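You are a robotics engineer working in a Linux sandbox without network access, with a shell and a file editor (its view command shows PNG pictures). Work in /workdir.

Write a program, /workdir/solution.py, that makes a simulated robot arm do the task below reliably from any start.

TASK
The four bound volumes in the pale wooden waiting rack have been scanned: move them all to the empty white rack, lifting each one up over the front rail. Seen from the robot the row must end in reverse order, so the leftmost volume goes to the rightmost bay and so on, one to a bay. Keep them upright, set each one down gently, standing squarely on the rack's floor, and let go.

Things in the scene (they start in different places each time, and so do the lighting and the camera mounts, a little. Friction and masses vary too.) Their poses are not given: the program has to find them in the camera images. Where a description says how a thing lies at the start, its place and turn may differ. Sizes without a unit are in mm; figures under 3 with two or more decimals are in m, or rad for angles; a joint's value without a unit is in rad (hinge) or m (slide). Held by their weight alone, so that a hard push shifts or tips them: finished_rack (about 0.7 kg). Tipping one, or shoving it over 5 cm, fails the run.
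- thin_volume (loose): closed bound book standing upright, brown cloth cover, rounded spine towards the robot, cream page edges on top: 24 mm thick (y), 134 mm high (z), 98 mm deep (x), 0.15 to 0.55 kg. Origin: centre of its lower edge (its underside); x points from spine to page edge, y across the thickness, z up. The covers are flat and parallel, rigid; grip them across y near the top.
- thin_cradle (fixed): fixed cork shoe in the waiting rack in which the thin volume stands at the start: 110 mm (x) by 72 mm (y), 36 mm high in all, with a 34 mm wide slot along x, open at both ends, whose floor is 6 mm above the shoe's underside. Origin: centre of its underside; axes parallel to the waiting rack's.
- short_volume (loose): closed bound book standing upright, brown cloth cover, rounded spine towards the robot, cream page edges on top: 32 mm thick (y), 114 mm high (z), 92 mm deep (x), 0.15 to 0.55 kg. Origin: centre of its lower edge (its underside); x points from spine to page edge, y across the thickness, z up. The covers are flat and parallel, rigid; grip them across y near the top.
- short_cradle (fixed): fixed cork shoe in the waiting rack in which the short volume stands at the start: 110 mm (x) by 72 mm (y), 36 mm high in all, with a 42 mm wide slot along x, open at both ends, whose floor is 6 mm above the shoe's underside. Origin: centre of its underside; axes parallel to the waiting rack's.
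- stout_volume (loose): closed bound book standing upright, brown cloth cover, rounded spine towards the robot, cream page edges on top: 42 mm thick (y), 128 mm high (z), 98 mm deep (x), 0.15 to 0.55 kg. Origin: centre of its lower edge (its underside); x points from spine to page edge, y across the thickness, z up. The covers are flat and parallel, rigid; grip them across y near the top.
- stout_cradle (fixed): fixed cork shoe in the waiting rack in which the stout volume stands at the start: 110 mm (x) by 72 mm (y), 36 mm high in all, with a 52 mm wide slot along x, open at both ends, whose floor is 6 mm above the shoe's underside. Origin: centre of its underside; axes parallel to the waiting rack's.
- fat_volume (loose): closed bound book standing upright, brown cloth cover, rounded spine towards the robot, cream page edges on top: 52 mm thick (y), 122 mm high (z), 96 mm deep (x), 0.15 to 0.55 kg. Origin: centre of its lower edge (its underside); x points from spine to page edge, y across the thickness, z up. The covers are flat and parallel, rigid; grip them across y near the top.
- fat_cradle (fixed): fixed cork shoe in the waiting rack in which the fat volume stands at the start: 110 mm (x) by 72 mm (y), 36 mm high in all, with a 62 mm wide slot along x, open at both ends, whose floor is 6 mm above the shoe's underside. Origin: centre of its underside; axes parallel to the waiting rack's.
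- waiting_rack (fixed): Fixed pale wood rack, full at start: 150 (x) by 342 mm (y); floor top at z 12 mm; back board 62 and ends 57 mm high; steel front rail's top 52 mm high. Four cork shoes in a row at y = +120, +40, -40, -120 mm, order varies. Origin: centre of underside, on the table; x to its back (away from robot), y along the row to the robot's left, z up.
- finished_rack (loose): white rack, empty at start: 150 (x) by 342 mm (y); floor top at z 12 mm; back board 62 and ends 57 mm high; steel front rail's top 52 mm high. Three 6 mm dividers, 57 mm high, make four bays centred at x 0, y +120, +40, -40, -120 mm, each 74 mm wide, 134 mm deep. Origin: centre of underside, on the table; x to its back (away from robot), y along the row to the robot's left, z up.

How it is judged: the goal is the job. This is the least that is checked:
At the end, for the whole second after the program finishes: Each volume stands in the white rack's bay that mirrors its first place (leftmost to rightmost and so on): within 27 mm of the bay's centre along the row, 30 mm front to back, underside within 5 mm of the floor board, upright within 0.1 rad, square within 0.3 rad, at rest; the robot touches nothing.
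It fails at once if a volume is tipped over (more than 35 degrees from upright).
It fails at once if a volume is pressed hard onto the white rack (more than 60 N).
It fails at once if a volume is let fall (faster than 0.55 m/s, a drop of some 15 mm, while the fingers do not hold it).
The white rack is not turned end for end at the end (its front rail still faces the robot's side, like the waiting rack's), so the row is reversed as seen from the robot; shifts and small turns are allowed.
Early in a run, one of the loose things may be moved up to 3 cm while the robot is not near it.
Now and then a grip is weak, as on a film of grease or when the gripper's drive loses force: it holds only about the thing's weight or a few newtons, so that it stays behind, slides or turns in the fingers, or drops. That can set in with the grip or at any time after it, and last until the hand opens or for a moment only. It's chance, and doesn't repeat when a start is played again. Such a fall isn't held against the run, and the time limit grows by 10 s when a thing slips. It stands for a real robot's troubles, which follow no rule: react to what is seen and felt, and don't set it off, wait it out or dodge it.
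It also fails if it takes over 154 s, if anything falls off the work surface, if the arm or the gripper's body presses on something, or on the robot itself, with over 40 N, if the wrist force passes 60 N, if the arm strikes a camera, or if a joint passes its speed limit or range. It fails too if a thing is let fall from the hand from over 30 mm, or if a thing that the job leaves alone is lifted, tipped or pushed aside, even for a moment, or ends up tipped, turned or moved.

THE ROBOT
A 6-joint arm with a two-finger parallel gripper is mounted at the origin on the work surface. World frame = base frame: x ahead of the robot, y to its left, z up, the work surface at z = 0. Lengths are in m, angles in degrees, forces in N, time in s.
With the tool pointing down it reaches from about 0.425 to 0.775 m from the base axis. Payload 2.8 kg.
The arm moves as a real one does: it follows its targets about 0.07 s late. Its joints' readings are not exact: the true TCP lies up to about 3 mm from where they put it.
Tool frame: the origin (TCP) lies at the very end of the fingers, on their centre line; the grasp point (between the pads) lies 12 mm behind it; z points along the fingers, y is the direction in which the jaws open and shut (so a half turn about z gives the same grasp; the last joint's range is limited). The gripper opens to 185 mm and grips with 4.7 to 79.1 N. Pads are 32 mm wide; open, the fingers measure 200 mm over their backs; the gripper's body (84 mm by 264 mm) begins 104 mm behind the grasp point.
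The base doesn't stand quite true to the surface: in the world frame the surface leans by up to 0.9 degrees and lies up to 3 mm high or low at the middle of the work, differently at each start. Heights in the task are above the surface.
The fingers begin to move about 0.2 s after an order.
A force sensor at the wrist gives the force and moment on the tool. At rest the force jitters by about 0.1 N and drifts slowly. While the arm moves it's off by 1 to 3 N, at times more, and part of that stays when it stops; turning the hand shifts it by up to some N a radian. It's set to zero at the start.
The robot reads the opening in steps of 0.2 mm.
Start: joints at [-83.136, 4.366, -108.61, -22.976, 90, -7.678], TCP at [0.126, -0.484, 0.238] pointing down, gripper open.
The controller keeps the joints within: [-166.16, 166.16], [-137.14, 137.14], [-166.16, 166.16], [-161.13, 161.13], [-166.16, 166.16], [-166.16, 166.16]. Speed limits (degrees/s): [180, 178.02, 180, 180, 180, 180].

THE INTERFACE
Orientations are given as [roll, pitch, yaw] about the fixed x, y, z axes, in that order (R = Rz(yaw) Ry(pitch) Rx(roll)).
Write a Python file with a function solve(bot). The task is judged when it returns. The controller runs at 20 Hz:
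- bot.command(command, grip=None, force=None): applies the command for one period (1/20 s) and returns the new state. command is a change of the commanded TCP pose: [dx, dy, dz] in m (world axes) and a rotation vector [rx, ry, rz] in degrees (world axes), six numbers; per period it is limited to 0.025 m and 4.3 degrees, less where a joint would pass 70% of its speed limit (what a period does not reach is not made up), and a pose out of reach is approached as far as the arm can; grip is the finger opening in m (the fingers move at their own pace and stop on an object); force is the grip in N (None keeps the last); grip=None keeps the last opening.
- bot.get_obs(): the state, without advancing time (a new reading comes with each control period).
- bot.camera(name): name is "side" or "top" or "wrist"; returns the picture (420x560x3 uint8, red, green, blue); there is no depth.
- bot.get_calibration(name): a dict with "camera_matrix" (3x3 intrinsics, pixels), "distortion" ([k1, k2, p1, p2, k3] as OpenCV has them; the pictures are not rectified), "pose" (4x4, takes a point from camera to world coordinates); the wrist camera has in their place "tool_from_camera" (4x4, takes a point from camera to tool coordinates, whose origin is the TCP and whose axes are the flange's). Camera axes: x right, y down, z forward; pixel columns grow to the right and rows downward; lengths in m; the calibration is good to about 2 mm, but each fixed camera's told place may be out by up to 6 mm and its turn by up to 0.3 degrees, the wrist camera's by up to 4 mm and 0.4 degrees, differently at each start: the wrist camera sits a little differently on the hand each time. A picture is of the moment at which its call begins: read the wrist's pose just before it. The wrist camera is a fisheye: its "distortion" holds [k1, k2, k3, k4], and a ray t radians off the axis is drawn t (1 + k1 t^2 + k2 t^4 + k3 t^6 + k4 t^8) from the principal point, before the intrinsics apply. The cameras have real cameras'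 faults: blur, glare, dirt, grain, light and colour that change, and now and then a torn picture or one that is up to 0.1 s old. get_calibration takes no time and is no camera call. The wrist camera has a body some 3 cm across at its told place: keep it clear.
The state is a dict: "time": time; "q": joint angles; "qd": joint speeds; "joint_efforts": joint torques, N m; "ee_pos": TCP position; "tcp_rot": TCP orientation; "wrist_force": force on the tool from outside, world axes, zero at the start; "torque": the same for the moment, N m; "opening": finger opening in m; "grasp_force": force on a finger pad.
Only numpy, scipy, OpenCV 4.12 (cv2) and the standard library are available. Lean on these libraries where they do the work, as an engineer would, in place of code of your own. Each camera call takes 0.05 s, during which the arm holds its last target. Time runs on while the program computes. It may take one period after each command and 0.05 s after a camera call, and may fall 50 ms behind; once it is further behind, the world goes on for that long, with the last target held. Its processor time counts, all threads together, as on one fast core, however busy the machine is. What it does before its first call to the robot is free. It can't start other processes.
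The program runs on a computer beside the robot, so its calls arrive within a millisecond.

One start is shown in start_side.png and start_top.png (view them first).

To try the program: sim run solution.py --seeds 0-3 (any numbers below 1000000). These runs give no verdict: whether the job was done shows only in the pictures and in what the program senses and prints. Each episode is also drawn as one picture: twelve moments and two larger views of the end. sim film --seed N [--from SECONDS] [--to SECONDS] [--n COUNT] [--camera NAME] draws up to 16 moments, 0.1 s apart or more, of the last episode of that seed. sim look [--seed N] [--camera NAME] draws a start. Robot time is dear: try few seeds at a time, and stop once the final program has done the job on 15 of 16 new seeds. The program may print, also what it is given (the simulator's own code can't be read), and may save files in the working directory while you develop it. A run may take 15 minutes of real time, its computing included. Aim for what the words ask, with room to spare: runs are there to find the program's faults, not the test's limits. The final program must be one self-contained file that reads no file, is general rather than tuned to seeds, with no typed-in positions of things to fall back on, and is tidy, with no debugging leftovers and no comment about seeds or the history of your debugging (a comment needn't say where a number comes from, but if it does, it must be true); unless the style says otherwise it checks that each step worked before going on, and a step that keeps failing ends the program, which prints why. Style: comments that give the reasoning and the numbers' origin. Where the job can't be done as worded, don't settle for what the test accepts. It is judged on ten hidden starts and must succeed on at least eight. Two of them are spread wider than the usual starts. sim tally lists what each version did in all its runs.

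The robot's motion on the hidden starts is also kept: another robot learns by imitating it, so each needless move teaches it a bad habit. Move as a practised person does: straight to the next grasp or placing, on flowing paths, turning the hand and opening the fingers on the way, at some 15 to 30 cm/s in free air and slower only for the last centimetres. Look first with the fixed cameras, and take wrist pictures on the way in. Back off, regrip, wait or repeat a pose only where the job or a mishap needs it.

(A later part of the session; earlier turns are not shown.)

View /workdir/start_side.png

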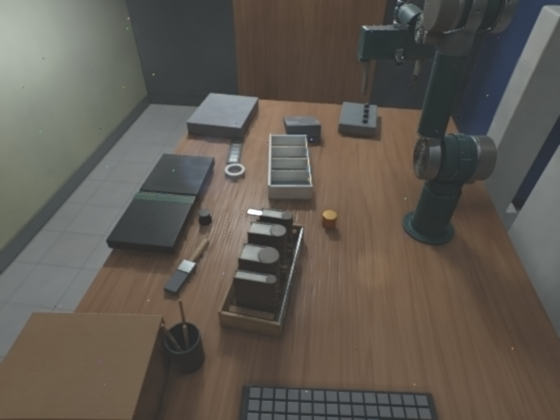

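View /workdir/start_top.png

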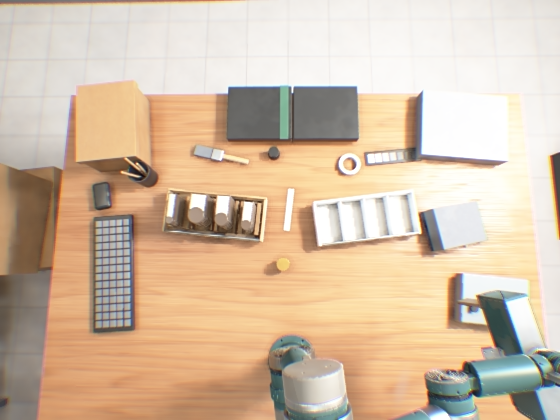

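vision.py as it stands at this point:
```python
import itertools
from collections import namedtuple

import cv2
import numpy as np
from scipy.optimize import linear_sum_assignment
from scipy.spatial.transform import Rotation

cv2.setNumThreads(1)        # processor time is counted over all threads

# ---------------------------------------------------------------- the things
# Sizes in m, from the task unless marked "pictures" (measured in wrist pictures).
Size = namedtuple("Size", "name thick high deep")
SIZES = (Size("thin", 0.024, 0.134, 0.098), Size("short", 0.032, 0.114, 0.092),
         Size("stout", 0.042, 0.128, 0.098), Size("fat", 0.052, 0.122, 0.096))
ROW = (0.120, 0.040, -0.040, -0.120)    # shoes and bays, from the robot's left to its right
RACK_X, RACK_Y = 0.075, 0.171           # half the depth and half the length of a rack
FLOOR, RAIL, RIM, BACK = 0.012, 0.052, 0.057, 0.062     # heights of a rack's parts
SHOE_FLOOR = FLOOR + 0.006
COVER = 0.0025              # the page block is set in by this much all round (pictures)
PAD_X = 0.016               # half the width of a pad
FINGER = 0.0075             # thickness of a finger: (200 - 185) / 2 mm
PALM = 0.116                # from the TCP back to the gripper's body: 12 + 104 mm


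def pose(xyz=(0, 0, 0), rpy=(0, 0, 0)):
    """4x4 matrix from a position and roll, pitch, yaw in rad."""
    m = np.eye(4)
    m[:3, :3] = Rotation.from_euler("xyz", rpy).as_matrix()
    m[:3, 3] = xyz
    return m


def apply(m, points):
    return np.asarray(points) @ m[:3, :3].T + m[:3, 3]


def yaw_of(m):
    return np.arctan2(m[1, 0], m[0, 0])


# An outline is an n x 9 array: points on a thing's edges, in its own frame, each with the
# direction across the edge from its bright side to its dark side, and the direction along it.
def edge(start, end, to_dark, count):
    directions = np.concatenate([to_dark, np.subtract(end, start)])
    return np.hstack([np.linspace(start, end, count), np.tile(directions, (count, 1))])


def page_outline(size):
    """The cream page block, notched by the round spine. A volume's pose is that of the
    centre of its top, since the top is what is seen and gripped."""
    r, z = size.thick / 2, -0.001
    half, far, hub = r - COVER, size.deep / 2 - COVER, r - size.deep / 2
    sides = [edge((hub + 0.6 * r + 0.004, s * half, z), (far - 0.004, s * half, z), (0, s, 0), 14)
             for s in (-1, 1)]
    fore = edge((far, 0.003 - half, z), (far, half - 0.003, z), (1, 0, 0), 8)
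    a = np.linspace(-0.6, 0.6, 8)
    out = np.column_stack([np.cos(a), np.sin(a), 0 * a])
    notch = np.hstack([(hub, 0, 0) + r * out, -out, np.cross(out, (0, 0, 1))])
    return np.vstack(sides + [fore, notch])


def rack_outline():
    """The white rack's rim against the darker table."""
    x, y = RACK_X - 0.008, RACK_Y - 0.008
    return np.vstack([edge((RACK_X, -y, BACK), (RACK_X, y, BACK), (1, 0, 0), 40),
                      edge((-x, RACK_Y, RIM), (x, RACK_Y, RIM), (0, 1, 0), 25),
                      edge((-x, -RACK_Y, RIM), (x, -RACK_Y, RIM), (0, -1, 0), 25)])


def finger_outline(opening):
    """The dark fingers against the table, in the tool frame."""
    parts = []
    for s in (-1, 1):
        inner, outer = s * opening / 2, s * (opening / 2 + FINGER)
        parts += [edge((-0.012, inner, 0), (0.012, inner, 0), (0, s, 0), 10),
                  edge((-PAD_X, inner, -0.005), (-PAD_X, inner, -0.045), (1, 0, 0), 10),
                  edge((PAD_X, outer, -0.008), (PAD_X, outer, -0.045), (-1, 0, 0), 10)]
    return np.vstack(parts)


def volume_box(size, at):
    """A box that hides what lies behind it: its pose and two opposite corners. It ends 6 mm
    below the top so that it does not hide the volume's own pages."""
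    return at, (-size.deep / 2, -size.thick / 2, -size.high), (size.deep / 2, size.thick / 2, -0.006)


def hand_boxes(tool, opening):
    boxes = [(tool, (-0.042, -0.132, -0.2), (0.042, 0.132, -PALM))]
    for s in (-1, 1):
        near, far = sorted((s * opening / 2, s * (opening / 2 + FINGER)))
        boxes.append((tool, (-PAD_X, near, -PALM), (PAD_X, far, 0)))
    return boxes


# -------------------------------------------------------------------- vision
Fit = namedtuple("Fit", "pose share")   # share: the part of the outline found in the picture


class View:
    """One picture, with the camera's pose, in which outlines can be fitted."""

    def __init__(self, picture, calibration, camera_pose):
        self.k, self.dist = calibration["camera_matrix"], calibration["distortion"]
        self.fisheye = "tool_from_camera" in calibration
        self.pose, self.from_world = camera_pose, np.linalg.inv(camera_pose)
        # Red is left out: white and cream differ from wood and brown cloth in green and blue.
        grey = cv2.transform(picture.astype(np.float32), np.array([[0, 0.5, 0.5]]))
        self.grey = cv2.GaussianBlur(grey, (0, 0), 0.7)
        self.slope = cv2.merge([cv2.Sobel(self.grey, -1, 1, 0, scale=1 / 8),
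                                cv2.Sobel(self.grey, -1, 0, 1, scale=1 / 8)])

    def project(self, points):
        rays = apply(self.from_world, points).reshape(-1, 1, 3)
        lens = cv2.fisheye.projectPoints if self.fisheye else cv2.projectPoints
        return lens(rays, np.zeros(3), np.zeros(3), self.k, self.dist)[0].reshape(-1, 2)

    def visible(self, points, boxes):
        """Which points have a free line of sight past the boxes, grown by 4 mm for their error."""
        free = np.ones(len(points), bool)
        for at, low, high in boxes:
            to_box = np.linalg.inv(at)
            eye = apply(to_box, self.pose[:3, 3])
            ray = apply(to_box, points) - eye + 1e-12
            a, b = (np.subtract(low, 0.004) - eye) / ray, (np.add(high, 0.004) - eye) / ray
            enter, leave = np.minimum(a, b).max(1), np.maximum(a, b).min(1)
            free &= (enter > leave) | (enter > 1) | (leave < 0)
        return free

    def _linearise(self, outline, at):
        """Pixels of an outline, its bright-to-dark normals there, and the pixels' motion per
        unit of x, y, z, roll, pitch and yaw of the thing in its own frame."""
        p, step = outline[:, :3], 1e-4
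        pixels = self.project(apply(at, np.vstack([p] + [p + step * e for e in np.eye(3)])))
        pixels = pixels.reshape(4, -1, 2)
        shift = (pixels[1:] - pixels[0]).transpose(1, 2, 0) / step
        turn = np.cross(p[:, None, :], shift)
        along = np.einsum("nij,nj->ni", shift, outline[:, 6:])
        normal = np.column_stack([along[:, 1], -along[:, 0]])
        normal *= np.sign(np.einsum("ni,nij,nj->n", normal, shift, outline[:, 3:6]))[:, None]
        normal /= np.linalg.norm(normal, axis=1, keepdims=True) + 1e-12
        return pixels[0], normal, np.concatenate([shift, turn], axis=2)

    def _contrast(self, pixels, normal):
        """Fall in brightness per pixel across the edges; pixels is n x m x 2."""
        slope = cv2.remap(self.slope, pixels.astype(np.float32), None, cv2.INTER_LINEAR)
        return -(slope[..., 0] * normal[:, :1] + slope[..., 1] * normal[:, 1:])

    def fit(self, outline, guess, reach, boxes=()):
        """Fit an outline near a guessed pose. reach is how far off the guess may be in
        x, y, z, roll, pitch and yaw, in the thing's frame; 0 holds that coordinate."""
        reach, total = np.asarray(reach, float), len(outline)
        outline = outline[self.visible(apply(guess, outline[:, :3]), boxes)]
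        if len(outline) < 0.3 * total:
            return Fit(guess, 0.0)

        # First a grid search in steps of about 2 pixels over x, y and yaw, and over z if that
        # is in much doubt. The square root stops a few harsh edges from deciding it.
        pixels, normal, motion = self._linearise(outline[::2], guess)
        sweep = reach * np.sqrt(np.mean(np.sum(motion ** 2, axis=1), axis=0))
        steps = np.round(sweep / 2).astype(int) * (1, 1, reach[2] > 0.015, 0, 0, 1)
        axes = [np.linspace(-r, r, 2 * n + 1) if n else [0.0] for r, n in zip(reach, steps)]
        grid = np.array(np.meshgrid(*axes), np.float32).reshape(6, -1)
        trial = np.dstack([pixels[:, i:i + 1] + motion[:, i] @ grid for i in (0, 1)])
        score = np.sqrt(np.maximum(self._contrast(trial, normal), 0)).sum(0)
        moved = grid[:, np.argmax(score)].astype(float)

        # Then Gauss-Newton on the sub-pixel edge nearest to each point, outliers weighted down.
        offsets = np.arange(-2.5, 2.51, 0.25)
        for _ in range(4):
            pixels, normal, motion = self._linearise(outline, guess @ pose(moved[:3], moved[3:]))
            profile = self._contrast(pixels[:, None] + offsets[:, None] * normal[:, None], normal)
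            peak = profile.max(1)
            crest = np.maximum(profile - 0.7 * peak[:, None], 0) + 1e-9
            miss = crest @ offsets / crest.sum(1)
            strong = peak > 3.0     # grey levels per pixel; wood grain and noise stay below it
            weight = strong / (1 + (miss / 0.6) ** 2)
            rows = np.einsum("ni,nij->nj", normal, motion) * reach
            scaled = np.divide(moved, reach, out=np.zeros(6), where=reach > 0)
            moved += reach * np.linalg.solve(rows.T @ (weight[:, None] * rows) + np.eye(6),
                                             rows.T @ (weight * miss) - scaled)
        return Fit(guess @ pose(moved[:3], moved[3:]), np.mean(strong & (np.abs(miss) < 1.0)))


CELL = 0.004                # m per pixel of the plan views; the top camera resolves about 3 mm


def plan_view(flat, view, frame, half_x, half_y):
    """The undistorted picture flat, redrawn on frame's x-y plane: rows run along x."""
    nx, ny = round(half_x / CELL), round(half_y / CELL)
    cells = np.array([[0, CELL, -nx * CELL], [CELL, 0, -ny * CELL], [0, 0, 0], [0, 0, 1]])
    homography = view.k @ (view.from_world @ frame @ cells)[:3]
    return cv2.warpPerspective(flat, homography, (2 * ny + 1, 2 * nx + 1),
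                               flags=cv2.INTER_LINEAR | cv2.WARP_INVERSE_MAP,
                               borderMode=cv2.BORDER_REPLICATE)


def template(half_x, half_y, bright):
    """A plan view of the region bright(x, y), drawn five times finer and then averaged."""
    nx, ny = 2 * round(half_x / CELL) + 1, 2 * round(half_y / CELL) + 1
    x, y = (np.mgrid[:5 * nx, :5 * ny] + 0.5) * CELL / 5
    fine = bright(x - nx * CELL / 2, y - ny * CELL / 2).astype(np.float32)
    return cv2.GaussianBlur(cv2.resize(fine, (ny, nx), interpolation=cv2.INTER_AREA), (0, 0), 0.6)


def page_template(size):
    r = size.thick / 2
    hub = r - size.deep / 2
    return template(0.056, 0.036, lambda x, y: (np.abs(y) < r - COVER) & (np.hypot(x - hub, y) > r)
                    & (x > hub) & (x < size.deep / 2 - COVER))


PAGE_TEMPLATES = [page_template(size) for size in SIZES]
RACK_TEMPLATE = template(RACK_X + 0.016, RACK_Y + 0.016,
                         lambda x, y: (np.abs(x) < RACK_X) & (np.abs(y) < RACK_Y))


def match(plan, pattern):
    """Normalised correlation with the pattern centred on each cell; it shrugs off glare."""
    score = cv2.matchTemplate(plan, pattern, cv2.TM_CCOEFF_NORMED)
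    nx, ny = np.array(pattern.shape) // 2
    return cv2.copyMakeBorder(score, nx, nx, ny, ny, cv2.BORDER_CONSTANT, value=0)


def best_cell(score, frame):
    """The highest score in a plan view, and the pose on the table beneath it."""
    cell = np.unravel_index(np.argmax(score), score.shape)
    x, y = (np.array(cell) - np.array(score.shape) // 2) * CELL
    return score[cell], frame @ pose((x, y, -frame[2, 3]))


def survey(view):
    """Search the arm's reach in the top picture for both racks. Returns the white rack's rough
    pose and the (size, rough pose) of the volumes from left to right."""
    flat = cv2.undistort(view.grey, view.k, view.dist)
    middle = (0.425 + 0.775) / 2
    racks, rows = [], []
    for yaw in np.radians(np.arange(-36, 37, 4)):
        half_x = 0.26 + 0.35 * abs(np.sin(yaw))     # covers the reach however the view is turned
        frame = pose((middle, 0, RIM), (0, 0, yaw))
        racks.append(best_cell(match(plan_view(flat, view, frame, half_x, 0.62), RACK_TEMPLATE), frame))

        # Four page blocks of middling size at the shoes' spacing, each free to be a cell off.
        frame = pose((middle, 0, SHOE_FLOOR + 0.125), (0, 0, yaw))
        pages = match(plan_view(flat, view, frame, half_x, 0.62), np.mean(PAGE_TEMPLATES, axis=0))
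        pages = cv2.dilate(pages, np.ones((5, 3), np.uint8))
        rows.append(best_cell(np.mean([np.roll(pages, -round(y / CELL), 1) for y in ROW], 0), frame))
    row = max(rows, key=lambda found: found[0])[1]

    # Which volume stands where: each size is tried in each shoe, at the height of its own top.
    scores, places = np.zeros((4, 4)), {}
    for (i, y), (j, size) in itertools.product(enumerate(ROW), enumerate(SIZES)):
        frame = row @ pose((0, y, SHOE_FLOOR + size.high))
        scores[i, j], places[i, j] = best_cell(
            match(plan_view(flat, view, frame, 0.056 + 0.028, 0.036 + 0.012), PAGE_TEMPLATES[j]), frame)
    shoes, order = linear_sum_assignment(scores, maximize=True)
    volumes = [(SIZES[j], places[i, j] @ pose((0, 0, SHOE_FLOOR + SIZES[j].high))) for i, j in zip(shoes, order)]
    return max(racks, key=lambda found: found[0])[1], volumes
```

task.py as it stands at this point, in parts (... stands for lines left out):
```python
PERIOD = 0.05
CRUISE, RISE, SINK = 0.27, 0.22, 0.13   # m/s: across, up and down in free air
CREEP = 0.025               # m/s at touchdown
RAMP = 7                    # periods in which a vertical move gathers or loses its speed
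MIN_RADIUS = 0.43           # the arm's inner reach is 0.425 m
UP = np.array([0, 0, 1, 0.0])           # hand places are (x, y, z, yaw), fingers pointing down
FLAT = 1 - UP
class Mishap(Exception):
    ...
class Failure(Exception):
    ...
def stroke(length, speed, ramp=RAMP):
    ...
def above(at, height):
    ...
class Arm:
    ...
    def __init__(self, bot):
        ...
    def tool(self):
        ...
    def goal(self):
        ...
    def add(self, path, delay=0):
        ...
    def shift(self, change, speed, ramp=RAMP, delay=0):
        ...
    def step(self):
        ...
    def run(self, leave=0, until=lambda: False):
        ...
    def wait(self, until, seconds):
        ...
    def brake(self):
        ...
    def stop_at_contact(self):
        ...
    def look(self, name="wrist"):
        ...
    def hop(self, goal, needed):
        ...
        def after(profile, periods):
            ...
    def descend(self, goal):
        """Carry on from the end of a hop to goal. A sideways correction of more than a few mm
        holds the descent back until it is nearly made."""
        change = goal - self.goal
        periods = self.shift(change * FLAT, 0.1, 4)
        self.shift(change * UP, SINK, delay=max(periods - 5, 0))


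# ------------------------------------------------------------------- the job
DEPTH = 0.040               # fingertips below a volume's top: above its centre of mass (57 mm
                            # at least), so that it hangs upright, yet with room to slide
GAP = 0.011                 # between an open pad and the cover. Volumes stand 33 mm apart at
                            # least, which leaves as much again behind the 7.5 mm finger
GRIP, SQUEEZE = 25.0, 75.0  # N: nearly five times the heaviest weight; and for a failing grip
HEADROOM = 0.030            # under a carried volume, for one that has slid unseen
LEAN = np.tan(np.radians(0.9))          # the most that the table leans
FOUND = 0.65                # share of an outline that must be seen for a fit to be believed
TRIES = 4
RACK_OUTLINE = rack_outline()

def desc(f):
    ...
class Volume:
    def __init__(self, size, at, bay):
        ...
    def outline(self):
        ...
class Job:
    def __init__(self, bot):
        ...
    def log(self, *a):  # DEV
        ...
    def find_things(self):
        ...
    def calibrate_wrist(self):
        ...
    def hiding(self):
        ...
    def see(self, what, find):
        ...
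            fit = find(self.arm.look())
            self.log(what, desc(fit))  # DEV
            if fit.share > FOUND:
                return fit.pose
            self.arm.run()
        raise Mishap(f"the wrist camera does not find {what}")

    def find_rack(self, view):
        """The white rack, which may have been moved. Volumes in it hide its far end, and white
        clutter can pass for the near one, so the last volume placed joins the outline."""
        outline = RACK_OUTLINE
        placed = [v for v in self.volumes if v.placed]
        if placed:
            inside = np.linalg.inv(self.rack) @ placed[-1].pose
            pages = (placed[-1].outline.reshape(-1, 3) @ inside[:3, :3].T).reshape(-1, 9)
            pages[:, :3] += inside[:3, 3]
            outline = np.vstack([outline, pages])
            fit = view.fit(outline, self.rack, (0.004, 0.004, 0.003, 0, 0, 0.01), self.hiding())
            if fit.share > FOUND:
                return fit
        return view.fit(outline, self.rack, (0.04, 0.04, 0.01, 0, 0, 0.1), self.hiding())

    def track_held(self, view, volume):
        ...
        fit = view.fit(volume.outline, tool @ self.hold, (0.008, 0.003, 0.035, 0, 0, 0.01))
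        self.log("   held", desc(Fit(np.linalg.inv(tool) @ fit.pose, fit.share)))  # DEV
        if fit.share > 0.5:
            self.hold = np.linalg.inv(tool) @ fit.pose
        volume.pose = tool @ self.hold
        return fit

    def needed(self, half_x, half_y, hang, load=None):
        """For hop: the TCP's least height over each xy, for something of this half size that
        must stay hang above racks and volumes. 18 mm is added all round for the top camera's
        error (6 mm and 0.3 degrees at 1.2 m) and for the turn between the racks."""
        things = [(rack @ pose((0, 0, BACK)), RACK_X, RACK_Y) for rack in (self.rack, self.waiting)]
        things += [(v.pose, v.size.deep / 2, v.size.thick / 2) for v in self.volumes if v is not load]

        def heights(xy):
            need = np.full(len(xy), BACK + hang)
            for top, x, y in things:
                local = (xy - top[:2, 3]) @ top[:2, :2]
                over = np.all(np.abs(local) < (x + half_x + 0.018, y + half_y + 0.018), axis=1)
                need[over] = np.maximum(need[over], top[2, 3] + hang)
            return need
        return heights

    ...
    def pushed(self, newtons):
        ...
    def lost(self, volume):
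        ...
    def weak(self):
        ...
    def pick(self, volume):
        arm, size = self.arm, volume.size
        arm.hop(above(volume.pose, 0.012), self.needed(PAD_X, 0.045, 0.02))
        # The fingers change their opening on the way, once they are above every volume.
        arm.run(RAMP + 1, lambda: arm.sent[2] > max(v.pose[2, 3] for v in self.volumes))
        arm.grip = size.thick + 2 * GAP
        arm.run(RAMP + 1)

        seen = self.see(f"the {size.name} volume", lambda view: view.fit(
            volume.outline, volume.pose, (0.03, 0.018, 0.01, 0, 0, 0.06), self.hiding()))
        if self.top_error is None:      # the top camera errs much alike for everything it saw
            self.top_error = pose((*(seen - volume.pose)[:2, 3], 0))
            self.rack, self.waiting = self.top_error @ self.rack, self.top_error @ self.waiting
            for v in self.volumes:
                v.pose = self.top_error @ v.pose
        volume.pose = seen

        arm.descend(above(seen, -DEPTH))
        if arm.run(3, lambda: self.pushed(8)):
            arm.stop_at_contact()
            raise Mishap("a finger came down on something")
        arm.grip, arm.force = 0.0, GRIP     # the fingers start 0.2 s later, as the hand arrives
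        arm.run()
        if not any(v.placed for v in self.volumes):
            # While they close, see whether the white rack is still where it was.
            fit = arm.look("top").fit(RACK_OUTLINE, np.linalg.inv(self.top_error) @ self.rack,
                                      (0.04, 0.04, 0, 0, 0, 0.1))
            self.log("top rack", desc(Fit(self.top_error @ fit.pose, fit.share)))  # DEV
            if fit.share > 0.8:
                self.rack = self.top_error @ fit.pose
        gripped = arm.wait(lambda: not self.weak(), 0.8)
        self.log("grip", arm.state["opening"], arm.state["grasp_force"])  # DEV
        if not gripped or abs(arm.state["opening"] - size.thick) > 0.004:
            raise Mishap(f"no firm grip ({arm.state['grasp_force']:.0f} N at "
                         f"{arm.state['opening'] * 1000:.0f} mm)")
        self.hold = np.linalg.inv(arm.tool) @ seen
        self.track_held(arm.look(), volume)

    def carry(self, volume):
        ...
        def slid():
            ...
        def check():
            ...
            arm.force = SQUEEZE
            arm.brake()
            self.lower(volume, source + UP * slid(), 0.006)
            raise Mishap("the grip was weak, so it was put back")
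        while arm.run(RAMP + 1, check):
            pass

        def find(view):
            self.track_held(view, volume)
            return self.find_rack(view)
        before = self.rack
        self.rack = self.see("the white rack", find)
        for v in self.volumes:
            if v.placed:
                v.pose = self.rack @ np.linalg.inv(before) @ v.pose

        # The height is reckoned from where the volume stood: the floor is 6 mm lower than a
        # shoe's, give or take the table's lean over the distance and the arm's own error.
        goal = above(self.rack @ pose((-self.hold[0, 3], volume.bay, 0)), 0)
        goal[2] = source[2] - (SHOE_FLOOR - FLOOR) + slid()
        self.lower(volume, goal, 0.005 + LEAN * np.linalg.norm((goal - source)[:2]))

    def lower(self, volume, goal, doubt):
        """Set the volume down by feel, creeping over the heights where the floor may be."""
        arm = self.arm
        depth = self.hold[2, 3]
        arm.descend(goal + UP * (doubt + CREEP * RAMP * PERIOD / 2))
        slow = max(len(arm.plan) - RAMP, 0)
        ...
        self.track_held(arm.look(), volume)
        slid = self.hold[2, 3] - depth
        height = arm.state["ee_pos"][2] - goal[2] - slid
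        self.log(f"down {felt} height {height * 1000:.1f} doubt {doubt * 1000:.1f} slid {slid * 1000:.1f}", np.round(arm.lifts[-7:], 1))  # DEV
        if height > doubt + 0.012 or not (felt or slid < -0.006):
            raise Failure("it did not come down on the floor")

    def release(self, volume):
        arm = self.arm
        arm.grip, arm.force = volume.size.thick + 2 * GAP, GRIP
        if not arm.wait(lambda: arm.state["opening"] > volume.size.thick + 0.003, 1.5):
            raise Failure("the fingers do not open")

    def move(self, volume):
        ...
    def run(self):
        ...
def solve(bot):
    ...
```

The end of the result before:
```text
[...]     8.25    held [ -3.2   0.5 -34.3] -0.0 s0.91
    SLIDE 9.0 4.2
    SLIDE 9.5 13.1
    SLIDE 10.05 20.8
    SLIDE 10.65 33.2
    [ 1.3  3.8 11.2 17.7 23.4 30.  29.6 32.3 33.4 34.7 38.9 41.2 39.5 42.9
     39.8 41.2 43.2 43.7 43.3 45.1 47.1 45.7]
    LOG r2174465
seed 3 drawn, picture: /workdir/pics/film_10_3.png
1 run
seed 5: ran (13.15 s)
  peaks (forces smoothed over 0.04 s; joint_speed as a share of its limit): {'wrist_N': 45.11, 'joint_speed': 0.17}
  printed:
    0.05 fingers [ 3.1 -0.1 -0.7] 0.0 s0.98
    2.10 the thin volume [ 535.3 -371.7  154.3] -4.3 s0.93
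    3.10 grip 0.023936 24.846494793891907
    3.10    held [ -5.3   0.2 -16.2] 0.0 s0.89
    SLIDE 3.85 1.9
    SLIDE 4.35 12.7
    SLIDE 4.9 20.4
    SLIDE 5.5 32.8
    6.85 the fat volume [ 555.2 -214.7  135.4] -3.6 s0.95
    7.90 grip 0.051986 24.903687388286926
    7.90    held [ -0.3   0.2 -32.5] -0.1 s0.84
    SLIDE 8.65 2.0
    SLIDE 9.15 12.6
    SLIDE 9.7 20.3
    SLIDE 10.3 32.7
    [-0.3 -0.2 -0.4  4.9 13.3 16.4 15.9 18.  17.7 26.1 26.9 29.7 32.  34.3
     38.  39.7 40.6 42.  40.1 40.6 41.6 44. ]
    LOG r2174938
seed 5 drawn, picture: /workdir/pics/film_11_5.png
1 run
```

```bash
cd /workdir; cat >> vision.py <<'E'


class Hold:
    """Measures how far a volume has slid down between the fingers. The hand's shadow makes
    false edges on a held volume, so its top is compared with how it looked when gripped."""
    SLIDES = np.arange(-0.010, 0.0401, 0.001)

    def __init__(self, view, size, top, boxes):
        x = np.arange(-size.deep / 2, size.deep / 2 + 0.003, 0.0012)
        y = np.arange(-size.thick / 2, size.thick / 2 + 1e-6, 0.001)
        points = apply(top, np.stack(np.meshgrid(x, y, [0.0]), -1).reshape(-1, 3))
        points = points[view.visible(points, boxes)]
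        slid = points - self.SLIDES[:, None, None] * top[:3, 2]
        self.pixels = view.project(slid).reshape(len(self.SLIDES), -1, 2).astype(np.float32)
        self.reference = self.texture(view)[np.argmin(np.abs(self.SLIDES))]

    def texture(self, view):
        """The fine detail of the top for each slide; the logarithm takes out the lighting."""
        light = np.log(view.grey + 20)
        detail = np.tanh((light - cv2.GaussianBlur(light, (0, 0), 1.5)) / 0.03)
        patches = cv2.remap(detail, self.pixels, None, cv2.INTER_LINEAR)
        patches -= patches.mean(1, keepdims=True)
        return patches / (np.linalg.norm(patches, axis=1, keepdims=True) + 1e-9)

    def slide(self, view):
        likeness = self.texture(view) @ self.reference
        return self.SLIDES[np.argmax(likeness)], likeness.max(), likeness[10]
E
python3 - <<'E'
s=open('/workdir/vision.py').read()
a=s.index("        rays = apply(self.from_world"); b=s.index("    def visible")
s=s[:a]+'''        rays = apply(self.from_world, points).reshape(-1, 1, 3)
        if self.fisheye:
            pixels = cv2.fisheye.distortPoints(rays[..., :2] / rays[..., 2:], self.k, self.dist)
        else:
            pixels = cv2.projectPoints(rays, np.zeros(3), np.zeros(3), self.k, self.dist)[0]
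        return pixels.reshape(-1, 2)

'''+s[b:]
open('/workdir/vision.py','w').write(s)
E
cat > t4.py <<'E'
from vision import *
import pickle,sys,glob,time
for name in sorted(glob.glob('data/r*.pkl')):
    L=pickle.load(open(name,'rb')); c=L['cal']['wrist']; print(name)
    n,o,im=L['shots'][1]; f=View(im,c,c['tool_from_camera']).fit(finger_outline(o['opening']),np.eye(4),(.007,.007,.005,0,0,0)); M=np.linalg.inv(f.pose)@c['tool_from_camera']
    h=None;s=''
    for n,o,im in L['shots']:
        if n!='wrist': continue
        sz=[z for z in SIZES if abs(z.thick-o['opening'])<.0015]
        if not sz: h=None; continue
        v=View(im,c,M); t=time.process_time()
        if h is None:
            h=Hold(v,sz[0],pose((0,0,-.04),(np.pi,0,0)),hand_boxes(np.eye(4),o['opening'])[:1]); s+=f'\n  {sz[0].name} {time.process_time()-t:.3f}:'
        else:
            a,b,d=h.slide(v); s+=f'  {a*1000:.0f} ({b:.2f},{d:.2f})'
    print(s[1:])
E
OMP_NUM_THREADS=1 python3 t4.py
```

```text
data/r2168748.pkl
  stout 0.015:  1 (0.90,0.90)  1 (0.91,0.91)
  fat 0.017:  1 (0.82,0.81)  2 (0.82,0.81)
  thin 0.011:  4 (0.81,0.77)  2 (0.69,0.67)
  short 0.013:  1 (0.89,0.89)  -1 (0.89,0.89)
data/r2168750.pkl
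  stout 0.014:  -1 (0.81,0.80)  -1 (0.82,0.82)
  thin 0.010:  3 (0.68,0.65)  1 (0.79,0.79)
  fat 0.018:  -0 (0.79,0.79)  -0 (0.77,0.77)
  short 0.011:  -0 (0.88,0.88)  1 (0.89,0.88)
data/r2172958.pkl
  stout 0.017:  -0 (0.84,0.84)  -0 (0.70,0.70)  -0 (0.67,0.67)
  short 0.014:  1 (0.80,0.80)  -0 (0.54,0.54)  -0 (0.87,0.87)
  fat 0.018:  -0 (0.90,0.90)  2 (0.69,0.67)  -0 (0.66,0.66)
  thin 0.013:  -0 (0.87,0.87)  -0 (0.98,0.98)
data/r2173026.pkl
  stout 0.016:  -0 (0.97,0.97)  -0 (0.76,0.76)  -0 (0.83,0.83)
  thin 0.011:  -0 (0.94,0.94)  2 (0.66,0.64)  1 (0.75,0.75)
  fat 0.019:  -0 (0.91,0.91)  -0 (0.80,0.80)  1 (0.84,0.83)
  short 0.012:  -0 (0.96,0.96)  -0 (0.76,0.76)  1 (0.85,0.84)
data/r2173083.pkl
  fat 0.016:  1 (0.87,0.86)  1 (0.64,0.63)  5 (0.67,0.61)
  stout 0.015:  -0 (0.93,0.93)  3 (0.76,0.72)  3 (0.77,0.74)
  short 0.012:  -1 (0.95,0.95)  1 (0.86,0.86)  -0 (0.91,0.91)
  thin 0.010:  -1 (0.98,0.97)  4 (0.81,0.78)  3 (0.81,0.79)
data/r2173197.pkl
  thin 0.009:  2 (0.84,0.83)  6 (0.31,0.27)  -1 (0.25,0.24)
  short 0.010:  1 (0.77,0.77)  1 (0.95,0.95)
  short 0.011:  -0 (0.90,0.90)  1 (0.81,0.81)  1 (0.85,0.85)
  fat 0.016:  1 (0.87,0.86)  3 (0.77,0.71)  2 (0.81,0.79)
  stout 0.012:  1 (0.87,0.86)  -0 (0.89,0.89)  -0 (0.87,0.87)
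data/r2174465.pkl
  thin 0.010:  7 (0.92,0.89)  13 (0.94,0.82)  21 (0.93,0.75)  31 (0.87,0.61)
  fat 0.015:  4 (0.88,0.81)  14 (0.83,0.54)  21 (0.81,0.27)  32 (0.74,0.03)
data/r2174938.pkl
  thin 0.009:  -3 (0.77,0.76)  2 (0.57,0.57)  10 (0.61,0.51)  21 (0.53,0.21)
  fat 0.014:  2 (0.70,0.68)  10 (0.71,0.43)  18 (0.57,-0.07)  25 (0.37,0.10)
```

```bash
cd /workdir; python3 - <<'E'
s=open('vision.py').read()
s=s.replace('''        likeness = self.texture(view) @ self.reference
        return self.SLIDES[np.argmax(likeness)], likeness.max(), likeness[10]
''','''        """The slide in m. Changing light alone can mimic a few mm, but then the match is
        hardly better than with no slide at all, and 0 is returned."""
        likeness = self.texture(view) @ self.reference
        best = np.argmax(likeness)
        print("      slide", round(self.SLIDES[best] * 1000), likeness[best].round(2), likeness[self.still].round(2))  # DEV
        clear = likeness[best] > max(likeness[self.still] + 0.06, 0.3) and abs(self.SLIDES[best]) > 0.0055
        return self.SLIDES[best] if clear else 0.0
''')
s=s.replace("self.reference = self.texture(view)[np.argmin(np.abs(self.SLIDES))]","self.still = np.argmin(np.abs(self.SLIDES))\n        self.reference = self.texture(view)[self.still]")
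s=s.replace("def finger_outline",'''def moved_outline(outline, m):
    """The outline of a thing at pose m, in the frame that m is given in."""
    turned = (outline.reshape(-1, 3) @ m[:3, :3].T).reshape(-1, 9)
    return turned + np.pad(m[:3, 3], (0, 6))


def finger_outline''')
open('vision.py','w').write(s)

s=open('task.py').read()
a=s.index("    def find_rack"); b=s.index("    def needed")
s=s[:a]+'''    def find_row(self, view):
        """The four volumes as one rigid row. Its length gives their height far better than one
        top alone would."""
        into = np.linalg.inv(self.waiting)
        row = np.vstack([moved_outline(v.outline, into @ v.pose) for v in self.volumes])
        return view.fit(row, self.waiting, (0.02, 0.02, 0.012, 0, 0, 0.02), self.hiding())

    def find_rack(self, view):
        """The white rack, which may have been moved. It is measured best while empty: later the
        volumes hide its far end, and white clutter can pass for the near one. From then on the
        last volume placed joins the outline, and a pose that still fits is kept."""
        outline = RACK_OUTLINE
        placed = [v for v in self.volumes if v.placed]
        if placed:
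            inside = np.linalg.inv(self.rack) @ placed[-1].pose
            outline = np.vstack([outline, moved_outline(placed[-1].outline, inside)])
            fit = view.fit(outline, self.rack, (0.003, 0.003, 0.012, 0, 0, 0.01), self.hiding())
            self.log("   verify", desc(fit))  # DEV
            if fit.share > 0.55 and np.linalg.norm((fit.pose - self.rack)[:2, 3]) < 0.006:
                return Fit(self.rack, 1.0)
        return view.fit(outline, self.rack, (0.04, 0.04, 0.01, 0, 0, 0.1), self.hiding())

'''+s[b:]
a=s.index("        seen = self.see(f\"the {size.name}"); b=s.index("        arm.descend(above(seen")
s=s[:a]+'''        def find(view):
            if self.top_error is None:
                row = self.find_row(view)
                self.log("row", desc(row))  # DEV
                if row.share < 0.5:
                    return row
                # The top camera errs much alike for all it saw, the white rack included.
                error = row.pose @ np.linalg.inv(self.waiting)
                self.top_error = pose((*(row.pose - self.waiting)[:2, 3], 0))
                self.rack, self.waiting = self.top_error @ self.rack, row.pose
                for v in self.volumes:
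                    v.pose = error @ v.pose
            return view.fit(volume.outline, volume.pose, (0.03, 0.015, 0, 0, 0, 0.06), self.hiding())
        seen = volume.pose = self.see(f"the {size.name} volume", find)

'''+s[b:]
a=s.index("        self.hold = np.linalg.inv(arm.tool) @ seen"); b=s.index("    def release")
s=s[:a]+'''        # The pads have turned it square and centred it; along x it stays where it stood.
        self.in_hand = pose(apply(np.linalg.inv(arm.tool), seen[:3, 3]) * (1, 0, 1), (np.pi, 0, 0))
        self.hold = Hold(arm.look(), size, arm.tool @ self.in_hand,
                         hand_boxes(arm.tool, arm.state["opening"])[:1])

    def watch(self, view, volume):
        """Update the held volume's pose from a wrist picture; returns how far it has slid."""
        slid = self.hold.slide(view)
        volume.pose = self.arm.tool @ self.in_hand @ pose((0, 0, -slid))
        return slid

    def carry(self, volume):
        arm, size = self.arm, volume.size
        source = arm.sent.copy()
        hang = size.high - DEPTH        # from the TCP down to the volume's underside

        def check():
            if self.lost(volume):
                arm.brake()
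                raise Mishap("it slipped out of the fingers")
            if self.weak():
                arm.force = SQUEEZE
            return self.weak()

        go = arm.hop(above(self.rack @ pose((0, volume.bay, 0)), RIM + hang + 0.012),
                     self.needed(size.deep / 2, size.thick / 2, hang + HEADROOM, volume))

        # A grip that fails on the way up is renewed at once, while the shoe is still below.
        failing = arm.run(len(arm.plan) - max(go - 1, 8), check)
        slid = 0.0 if failing else self.hold.slide(arm.look())
        if failing or slid > 0:
            arm.force = SQUEEZE
            arm.brake()
            self.lower(volume, source, slid, 0.012)
            raise Mishap("the grip was weak, so it was put back")
        while arm.run(RAMP + 1, check):
            pass

        def find(view):
            nonlocal slid
            slid = self.watch(view, volume)
            return self.find_rack(view)
        before = self.rack
        self.rack = self.see("the white rack", find)
        for v in self.volumes:
            if v.placed:
                v.pose = self.rack @ np.linalg.inv(before) @ v.pose

        # The height is reckoned from where the volume stood: the floor is 6 mm lower than a
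        # shoe's, give or take the table's lean over the distance and the arm's own error.
        goal = above(self.rack @ pose((-self.in_hand[0, 3], volume.bay, 0)), 0)
        goal[2] = source[2] - (SHOE_FLOOR - FLOOR)
        doubt = 0.005 + LEAN * np.linalg.norm((goal - source)[:2]) + 0.008 * (slid > 0)
        self.lower(volume, goal, slid, doubt)

    def lower(self, volume, goal, slid, doubt):
        """Set the volume down by feel, creeping over the heights where the floor may be."""
        arm = self.arm
        arm.descend(goal + UP * (slid + doubt + CREEP * RAMP * PERIOD / 2))
        slow = max(len(arm.plan) - RAMP, 0)
        arm.shift(-UP * (2 * doubt + 0.012), CREEP, delay=slow)
        # The sensor is up to 3 N out at speed, but quiet enough at a creep to feel the lightest
        # volume (1.5 N) land even in a grip that bears no more than its weight.
        felt = (arm.run(len(arm.plan) - slow - RAMP, lambda: self.pushed(6) or self.lost(volume))
                or arm.run(0, lambda: self.pushed(2.5) or self.lost(volume)))
        arm.stop_at_contact()
        if self.lost(volume):
            raise Mishap("it slipped out of the fingers")
        now = self.watch(arm.look(), volume)
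        height = arm.state["ee_pos"][2] - goal[2] - now
        self.log(f"down {felt} height {height * 1000:.1f} doubt {doubt * 1000:.1f} slid {now * 1000:.1f}", np.round(arm.lifts[-7:], 1))  # DEV
        if height > 0.026 or not (felt or now < slid):
            raise Failure("it did not come down on the floor")

'''+s[b:]
s=s.replace("GRIP, SQUEEZE = 25.0","GRIP, SQUEEZE = 20.0")
open('task.py','w').write(s)
E
cat vision.py task.py harness.py > dev.py; sim run dev.py --seeds 6-13 > o.txt; grep -v -e " top \[" -e "slide -\?[0-3] " -e " grip 0" o.txt
```

```text
seed 6: ran (36.15 s, 0.05 s of it while the program computed)
  peaks (forces smoothed over 0.04 s; joint_speed as a share of its limit): {'wrist_N': 11.47, 'joint_speed': 0.3}
  printed:
    0.10 fingers [-0.1  0.3 -4.8] 0.0 s1.00
    4.25 row [568.  280.5  -1.6] -1.3 s0.99
    4.25 the thin volume [565.2 402.6 150.4] -2.0 s1.00
    5.05 top rack [ 574.9 -203.6    0. ] -2.9 s1.00
    9.00 the white rack [ 572.5 -205.8   -1. ] -3.2 s0.90
          slide 7 0.71 0.63
    10.45 down True height -7.4 doubt 16.4 slid 7.0 [-1.6 -1.8 -1.9 -1.9 -2.1  8.   9.7]
    13.80 the short volume [564.6 320.8 130.4] -2.3 s1.00
    18.05    verify [ 572.2 -206.8    1.7] -3.1 s0.84
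    18.05 the white rack [ 572.5 -205.8   -1. ] -3.2 s1.00
          slide 7 0.65 0.6
    19.50 down True height -1.0 doubt 13.9 slid 0.0 [-2.1 -2.4 -2.  -2.  -2.  10.  13. ]
    22.30 the fat volume [571.6 238.3 138.4] -0.8 s0.98
    26.05    verify [ 572.9 -205.5   -1.2] -3.1 s1.00
    26.05 the white rack [ 572.5 -205.8   -1. ] -3.2 s1.00
    27.35 down True height -0.2 doubt 11.4 slid 0.0 [-4.5 -4.7 -4.8 -4.8 -4.3  5.   8.7]
    29.55 the stout volume [568.3 159.3 144.4] -2.6 s1.00
    32.50    verify [ 572.6 -205.4   -0.9] -3.1 s0.99
    32.50 the white rack [ 572.5 -205.8   -1. ] -3.2 s1.00
    33.70 down True height 0.3 doubt 8.9 slid 0.0 [-2.5 -2.6 -2.6 -2.9 -2.7 13.3 12.1]
    34.80 end thin [ 0.2 -8.3 -9.6] 0.6 s1.00
    34.80 end short [ 2.1 -1.1 -2.3] 0.3 s1.00
    34.80 end fat [ 1.6 -0.2 -1.8] -0.5 s0.88
    34.80 end stout [ 3.2 -0.7 -1.5] -0.6 s0.59
    LOG r2176881
seed 7: ran (31.45 s)
  peaks (forces smoothed over 0.04 s; joint_speed as a share of its limit): {'wrist_N': 17.5, 'joint_speed': 0.38}
  printed:
    0.05 fingers [-0.1 -1.6 -2.9] -0.0 s0.90
    2.10 row [ 4.634e+02 -9.410e+01 -3.000e-01] -4.3 s0.90
    2.10 the stout volume [ 451.4 -213.8  145.7] -5.8 s0.83
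    2.90 top rack [407.2 305.4   0. ] 5.6 s1.00
          slide 4 0.88 0.85
          slide 4 0.88 0.82
    6.65 the white rack [406.6 309.8   3. ] 5.4 s0.99
    7.65 down True height 9.9 doubt 15.1 slid 0.0 [-3.6 -3.1 -2.6 -2.7 -2.7  2.5  8.1]
    10.70 the thin volume [ 469.1 -131.1  151.7] -4.5 s0.96
          slide 11 0.8 0.73
    14.65    verify [406.5 308.9   1.8] 5.3 s0.94
    14.65 the white rack [406.6 309.8   3. ] 5.4 s1.00
          slide 11 0.86 0.78
    16.30 down True height -3.6 doubt 20.6 slid 11.0 [-1.7 -1.6 -1.8 -1.8 -2.3  9.7 11.9]
    18.75 the fat volume [472.8 -52.8 139.7] -4.2 s0.84
          slide 4 0.91 0.83
    22.15    verify [406.6 310.8   6.4] 5.3 s0.88
    22.15 the white rack [406.6 309.8   3. ] 5.4 s1.00
    23.25 down True height 5.0 doubt 10.2 slid 0.0 [-5.  -4.5 -4.4 -4.3 -4.4  7.2 13.6]
    25.15 the short volume [479.3  25.7 131.7] -4.0 s0.97
          slide 7 0.72 0.69
    27.90    verify [406.8 308.8   3.7] 5.3 s0.93
    27.90 the white rack [406.6 309.8   3. ] 5.4 s1.00
    29.00 down True height 3.4 doubt 7.8 slid 0.0 [-2.8 -1.8 -1.7 -1.8 -1.6 14.8 21.7]
    30.10 end stout [ 2.4 -5.2  4.1] 0.7 s1.00
    30.10 end thin [-8.8  4.4 -8.9] 0.4 s1.00
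    30.10 end fat [-0.4 -0.4  0.1] 0.5 s0.86
    30.10 end short [ 2.3  0.3 -2. ] -0.5 s0.88
    LOG r2176804
seed 8: ran (33.95 s, 0.05 s of it while the program computed)
  peaks (forces smoothed over 0.04 s; joint_speed as a share of its limit): {'wrist_N': 15.58, 'joint_speed': 0.35}
  printed:
    0.10 fingers [-4.4 -1.1 -1.4] 0.0 s0.52
    0.15 fingers [-4.3 -1.1 -1.3] -0.0 s0.53
    0.20 fingers [-4.4 -1.1 -1.4] -0.0 s0.52
    0.25 fingers [-4.3 -1.1 -1.4] -0.0 s0.50
    The fingers were not made out; the wrist camera's told place is used.
    4.05 row [4.827e+02 2.332e+02 4.000e-01] 3.4 s1.00
    4.05 the thin volume [472.1 351.9 152.4] 4.1 s1.00
    4.80 top rack [ 472.8 -188.2    0. ] -2.3 s1.00
    8.50 the white rack [ 473.  -190.5    2. ] -2.8 s0.97
    9.80 down True height 2.8 doubt 15.4 slid 0.0 [-2.1 -2.3 -2.  -1.9 -2.1  9.5 11.1]
    13.05 the short volume [476.2 271.3 132.4] 2.0 s1.00
    17.15    verify [ 472.9 -188.9    0.5] -2.8 s0.97
    17.15 the white rack [ 473.  -190.5    2. ] -2.8 s1.00
          slide -9 0.71 0.58
    18.45 down True height 10.3 doubt 12.9 slid -9.0 [-1.9 -1.9 -2.1 -1.9 -1.8  8.3 12. ]
    21.05 the stout volume [486.2 194.1 146.4] 1.5 s1.00
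    24.55    verify [ 472.6 -187.5   -2.4] -2.7 s0.96
    24.55 the white rack [ 473.  -190.5    2. ] -2.8 s1.00
    25.75 down True height 1.9 doubt 10.4 slid 0.0 [-4.2 -4.3 -4.3 -4.5 -4.2 14.2 13.9]
    27.70 the fat volume [497.4 115.5 140.4] 3.8 s1.00
    30.35    verify [ 472.  -188.8    1.6] -2.6 s0.96
    30.35 the white rack [ 473.  -190.5    2. ] -2.8 s1.00
    31.50 down True height 2.1 doubt 7.9 slid 0.0 [-4.2 -3.7 -3.6 -3.9 -3.9 15.6 17.8]
    32.60 end thin [-0.6 -0.2 -1. ] 0.1 s1.00
    32.60 end short [1.5 5.5 7.7] 0.1 s1.00
    32.60 end stout [ 0.6  0.6 -1.3] 1.1 s1.00
    32.60 end fat [-0.3  1.4 -1.5] -0.4 s0.95
    LOG r2176940
seed 9: ran (32.75 s, 0.05 s of it while the program computed)
  peaks (forces smoothed over 0.04 s; joint_speed as a share of its limit): {'wrist_N': 10.98, 'joint_speed': 0.39}
  printed:
    0.10 fingers [ 0.3  0.8 -2.8] 0.0 s1.00
    2.20 row [ 460.2 -138.7   -5.9] 5.8 s0.95
    2.20 the short volume [ 470.4 -259.3  126.1] 3.1 s0.89
    3.00 top rack [643.7 222.6   0. ] 7.2 s1.00
    6.70 the white rack [644.5 225.3  -3.3] 6.8 s1.00
    8.25 down True height -2.8 doubt 14.8 slid 0.0 [-1.9 -1.9 -2.1 -2.  -1.8  7.8  7.4]
    11.30 the fat volume [ 464.7 -178.9  134.1] 5.5 s1.00
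    15.25    verify [644.8 225.6  -3. ] 6.6 s0.99
    15.25 the white rack [644.5 225.3  -3.3] 6.8 s1.00
    16.70 down True height -2.8 doubt 12.5 slid 0.0 [-4.5 -4.9 -4.8 -4.8 -4.9  6.5  4. ]
    19.20 the stout volume [450.1 -98.7 140.1] 4.2 s1.00
          slide 4 0.77 0.71
    22.70    verify [645.  226.1  -1.8] 6.8 s0.97
    22.70 the white rack [644.5 225.3  -3.3] 6.8 s1.00
    24.00 down True height -0.5 doubt 10.5 slid 0.0 [-3.4 -3.6 -3.6 -3.6 -3.2  4.6  7.7]
    26.05 the thin volume [453.5 -19.4 146.1] 3.1 s0.96
    29.00    verify [645.4 227.5  -6.5] 6.7 s0.97
    29.00 the white rack [644.5 225.3  -3.3] 6.8 s1.00
    30.30 down True height -0.8 doubt 8.8 slid 0.0 [-1.8 -2.  -1.9 -1.8 -1.6  6.4 10.7]
    31.40 end short [ 2.3  1.6 -7.5] 0.7 s0.95
    31.40 end fat [ 2.2  1.5 -6.8] 0.1 s1.00
    31.40 end stout [ 3.8  1.  -5.4] 0.4 s1.00
    31.40 end thin [ 0.8 -0.1 -5.4] -0.3 s1.00
    LOG r2176878
seed 10: ran (36.65 s)
  peaks (forces smoothed over 0.04 s; joint_speed as a share of its limit): {'wrist_N': 14.13, 'joint_speed': 0.36}
  printed:
    0.05 fingers [-2.1 -3.7 -0.1] 0.0 s0.98
    4.15 row [478.7 297.7  -1.1] -6.7 s0.99
    4.15 the fat volume [498.  415.2 138.9] -7.0 s0.98
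    4.95 top rack [ 545.  -186.1    0. ] 5.6 s1.00
    9.00 the white rack [ 546.  -190.9   -2.5] 5.4 s0.98
          slide 9 0.61 0.35
    10.25 down True height -3.9 doubt 16.4 slid 9.0 [-3.8 -4.1 -4.2 -4.  -3.9  9.4  9.2]
    13.60 the short volume [480.4 338.7 130.9] -8.3 s1.00
    17.90    verify [ 546.  -190.2   -1.1] 5.5 s0.82
    17.90 the white rack [ 546.  -190.9   -2.5] 5.4 s1.00
    19.40 down True height -2.7 doubt 14.0 slid 0.0 [-2.  -2.1 -2.2 -1.7 -1.6 11.6 14.7]
    22.25 the thin volume [472.5 257.8 150.9] -6.8 s1.00
          slide 5 0.93 0.88
          slide 7 0.81 0.73
    25.95    verify [ 545.9 -190.2   -1.4] 5.5 s0.95
    25.95 the white rack [ 546.  -190.9   -2.5] 5.4 s1.00
          slide 4 0.88 0.87
    27.70 down True height 0.1 doubt 19.5 slid 0.0 [-2.1 -1.5 -1.5 -1.4 -1.8  7.5 11.7]
    29.95 the stout volume [461.  176.7 144.9] -6.7 s1.00
    32.95    verify [ 545.7 -190.2   -1.8] 5.5 s0.91
    32.95 the white rack [ 546.  -190.9   -2.5] 5.4 s1.00
    34.20 down True height -0.5 doubt 9.1 slid 0.0 [-3.9 -3.9 -3.8 -3.9 -3.8  8.5 13.3]
    35.30 end fat [ 0.6 -2.3 -4.1] -0.7 s1.00
    35.30 end short [ 1.6 -1.6 -2.7] 0.4 s1.00
    35.30 end thin [ 3.2 -0.5 -0.2] -0.3 s1.00
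    35.30 end stout [ 1.4  0.4 -0.9] 0.6 s0.98
    LOG r2177933
seed 11: ran (33.3 s)
  peaks (forces smoothed over 0.04 s; joint_speed as a share of its limit): {'wrist_N': 21.93, 'joint_speed': 0.38}
  printed:
    0.05 fingers [-3.1  0.6 -1.2] -0.0 s1.00
    3.80 row [499.3 194.5  -3.3] -9.2 s0.99
    3.80 the fat volume [514.5 312.3 136.7] -7.3 s1.00
    4.60 top rack [ 378.8 -188.5    0. ] -7.7 s0.17
    8.45 the white rack [ 364.8 -194.6   -4.4] -6.8 s0.94
          slide 5 0.73 0.65
    9.85 down True height 4.0 doubt 15.2 slid 0.0 [-4.4 -4.2 -4.2 -4.3 -4.1 13.1 19.3]
    12.95 the thin volume [503.3 235.3 148.7] -10.1 s1.00
    17.00    verify [ 364.1 -191.4   -2. ] -6.7 s1.00
    17.00 the white rack [ 364.8 -194.6   -4.4] -6.8 s1.00
    18.15 down True height 3.4 doubt 12.7 slid 0.0 [-1.3 -1.  -1.6 -1.9 -1.8 11.2 20.5]
    20.65 the stout volume [498.8 152.5 142.7] -9.4 s1.00
          slide 5 0.75 0.67
    24.05    verify [ 364.2 -190.9   -0. ] -6.7 s0.97
    24.05 the white rack [ 364.8 -194.6   -4.4] -6.8 s1.00
          slide 6 0.71 0.62
    25.20 down True height -3.7 doubt 10.2 slid 6.0 [-2.4 -2.4 -2.2 -2.6 -2.6 16.9 24.5]
    27.05 the short volume [480.5  73.6 128.7] -8.2 s1.00
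    29.75    verify [ 364.4 -190.8    5.3] -6.6 s0.93
    29.75 the white rack [ 364.8 -194.6   -4.4] -6.8 s1.00
    30.85 down True height 1.8 doubt 7.8 slid 0.0 [-1.7 -1.3 -1.2 -1.4 -1.7 21.3 29.3]
    31.95 end fat [-0.4  1.6  3.2] -0.4 s1.00
    31.95 end thin [1.5 1.7 2.5] -0.2 s1.00
    31.95 end stout [-0.5 -0.6 -4.3] -0.0 s1.00
    31.95 end short [ 0.3 -0.2  1. ] 0.3 s1.00
    LOG r2177807
seed 12: ran (32.2 s)
  peaks (forces smoothed over 0.04 s; joint_speed as a share of its limit): {'wrist_N': 17.2, 'joint_speed': 0.4}
  printed:
    0.05 fingers [-4.1 -1.6 -4.6] 0.0 s0.63
    0.10 fingers [-4.2 -1.6 -4.6] 0.0 s0.63
    0.15 fingers [-4.2 -1.6 -4.6] 0.0 s0.63
    0.20 fingers [-4.2 -1.6 -4.6] 0.0 s0.63
    The fingers were not made out; the wrist camera's told place is used.
    2.15 row [ 435.4 -116.8    5.6] -4.9 s0.94
    2.15 the fat volume [ 414.3 -233.1  145.6] -5.0 s1.00
    2.90 top rack [472.2 305.5   0. ] -6.8 s1.00
    6.80 the white rack [472.  310.8   4.3] -6.9 s0.97
          slide 5 0.55 0.51
    8.20 down True height -1.3 doubt 15.5 slid 0.0 [-4.2 -4.  -4.  -4.  -4.1  4.5  4.3]
    11.35 the stout volume [ 434.2 -157.6  151.6] -5.6 s1.00
          slide 7 0.53 0.51
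    15.35    verify [472.5 310.8   3.9] -7.1 s0.87
    15.35 the white rack [472.  310.8   4.3] -6.9 s1.00
    16.70 down True height -1.0 doubt 13.0 slid 0.0 [-2.9 -3.  -2.9 -2.6 -3.  13.6 10.5]
    19.25 the short volume [440.  -76.4 137.6] -4.7 s1.00
    22.65    verify [472.4 310.6   4. ] -7.0 s0.94
    22.65 the white rack [472.  310.8   4.3] -6.9 s1.00
    23.95 down True height -0.4 doubt 10.5 slid 0.0 [-1.9 -1.3 -1.4 -1.6 -1.7 18.  18.5]
    25.90 the thin volume [449.5   4.1 157.6] -4.4 s1.00
    28.60    verify [472.7 310.1   5.3] -7.1 s0.95
    28.60 the white rack [472.  310.8   4.3] -6.9 s1.00
    29.75 down True height 0.4 doubt 7.9 slid 0.0 [-1.7 -1.7 -1.8 -1.9 -2.2 11.8 12.1]
    30.85 end fat [ 2.1  0.7 -2.8] 0.4 s1.00
    30.85 end stout [ 2.2  0.6 -2. ] 0.4 s1.00
    30.85 end short [ 1.5  0.5 -1.1] 0.2 s1.00
    30.85 end thin [ 0.6  1.6 -0.1] 0.2 s1.00
    LOG r2177844
seed 13: ran (30.4 s)
  peaks (forces smoothed over 0.04 s; joint_speed as a share of its limit): {'wrist_N': 17.67, 'joint_speed': 0.31}
  printed:
    0.05 fingers [ 0.2  1.3 -4. ] -0.0 s0.93
    2.35 row [ 566.5 -180.    -6.6] -3.5 s1.00
    2.35 the fat volume [ 557.2 -298.2  133.4] -5.5 s1.00
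    3.20 top rack [592.2 179.2   0. ] -8.7 s1.00
    6.85 the white rack [5.916e+02 1.800e+02 4.000e-01] -9.1 s1.00
    8.10 down True height 4.1 doubt 14.4 slid 0.0 [-3.7 -4.  -4.1 -4.2 -4.1  9.4  6.2]
    11.00 the stout volume [ 567.4 -221.   139.4] -2.7 s1.00
    14.70    verify [ 5.922e+02  1.795e+02 -5.000e-01] -9.2 s0.98
    14.70 the white rack [5.916e+02 1.800e+02 4.000e-01] -9.1 s1.00
    15.95 down True height 2.9 doubt 11.9 slid 0.0 [-3.7 -3.5 -3.9 -3.7 -3.7 17.3  6.3]
    18.25 the short volume [ 570.4 -138.5  125.4] -4.6 s1.00
    21.45    verify [592.9 180.2   1. ] -9.3 s0.99
    21.45 the white rack [5.916e+02 1.800e+02 4.000e-01] -9.1 s1.00
    22.65 down True height 2.0 doubt 9.4 slid 0.0 [-1.4 -1.1 -1.4 -1.6 -1.8 10.3 13.7]
    24.35 the thin volume [568.1 -58.7 145.4] -6.4 s1.00
    26.75    verify [593.3 178.8   3.2] -9.1 s0.98
    26.75 the white rack [5.916e+02 1.800e+02 4.000e-01] -9.1 s1.00
    27.95 down True height 1.9 doubt 6.9 slid 0.0 [-1.7 -1.5 -1.5 -1.4 -0.1 14.4 17.8]
    29.05 end fat [ 3.1 -1.2 -5.1] 0.2 s1.00
    29.05 end stout [ 3.3 -0.9 -5.5] 0.1 s0.68
    29.05 end short [ 2.2 -0.8 -6.2] 0.2 s0.89
    29.05 end thin [ 1.5 -0.8 -6.8] -0.4 s1.00
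    LOG r2177813
seed 6 drawn, picture: /workdir/pics/film_19_6.png
seed 7 drawn, picture: /workdir/pics/film_19_7.png
seed 8 drawn, picture: /workdir/pics/film_19_8.png
seed 9 drawn, picture: /workdir/pics/film_19_9.png
seed 10 drawn, picture: /workdir/pics/film_19_10.png
seed 11 drawn, picture: /workdir/pics/film_19_11.png
seed 12 drawn, picture: /workdir/pics/film_19_12.png
seed 13 drawn, picture: /workdir/pics/film_19_13.png
8 run
```

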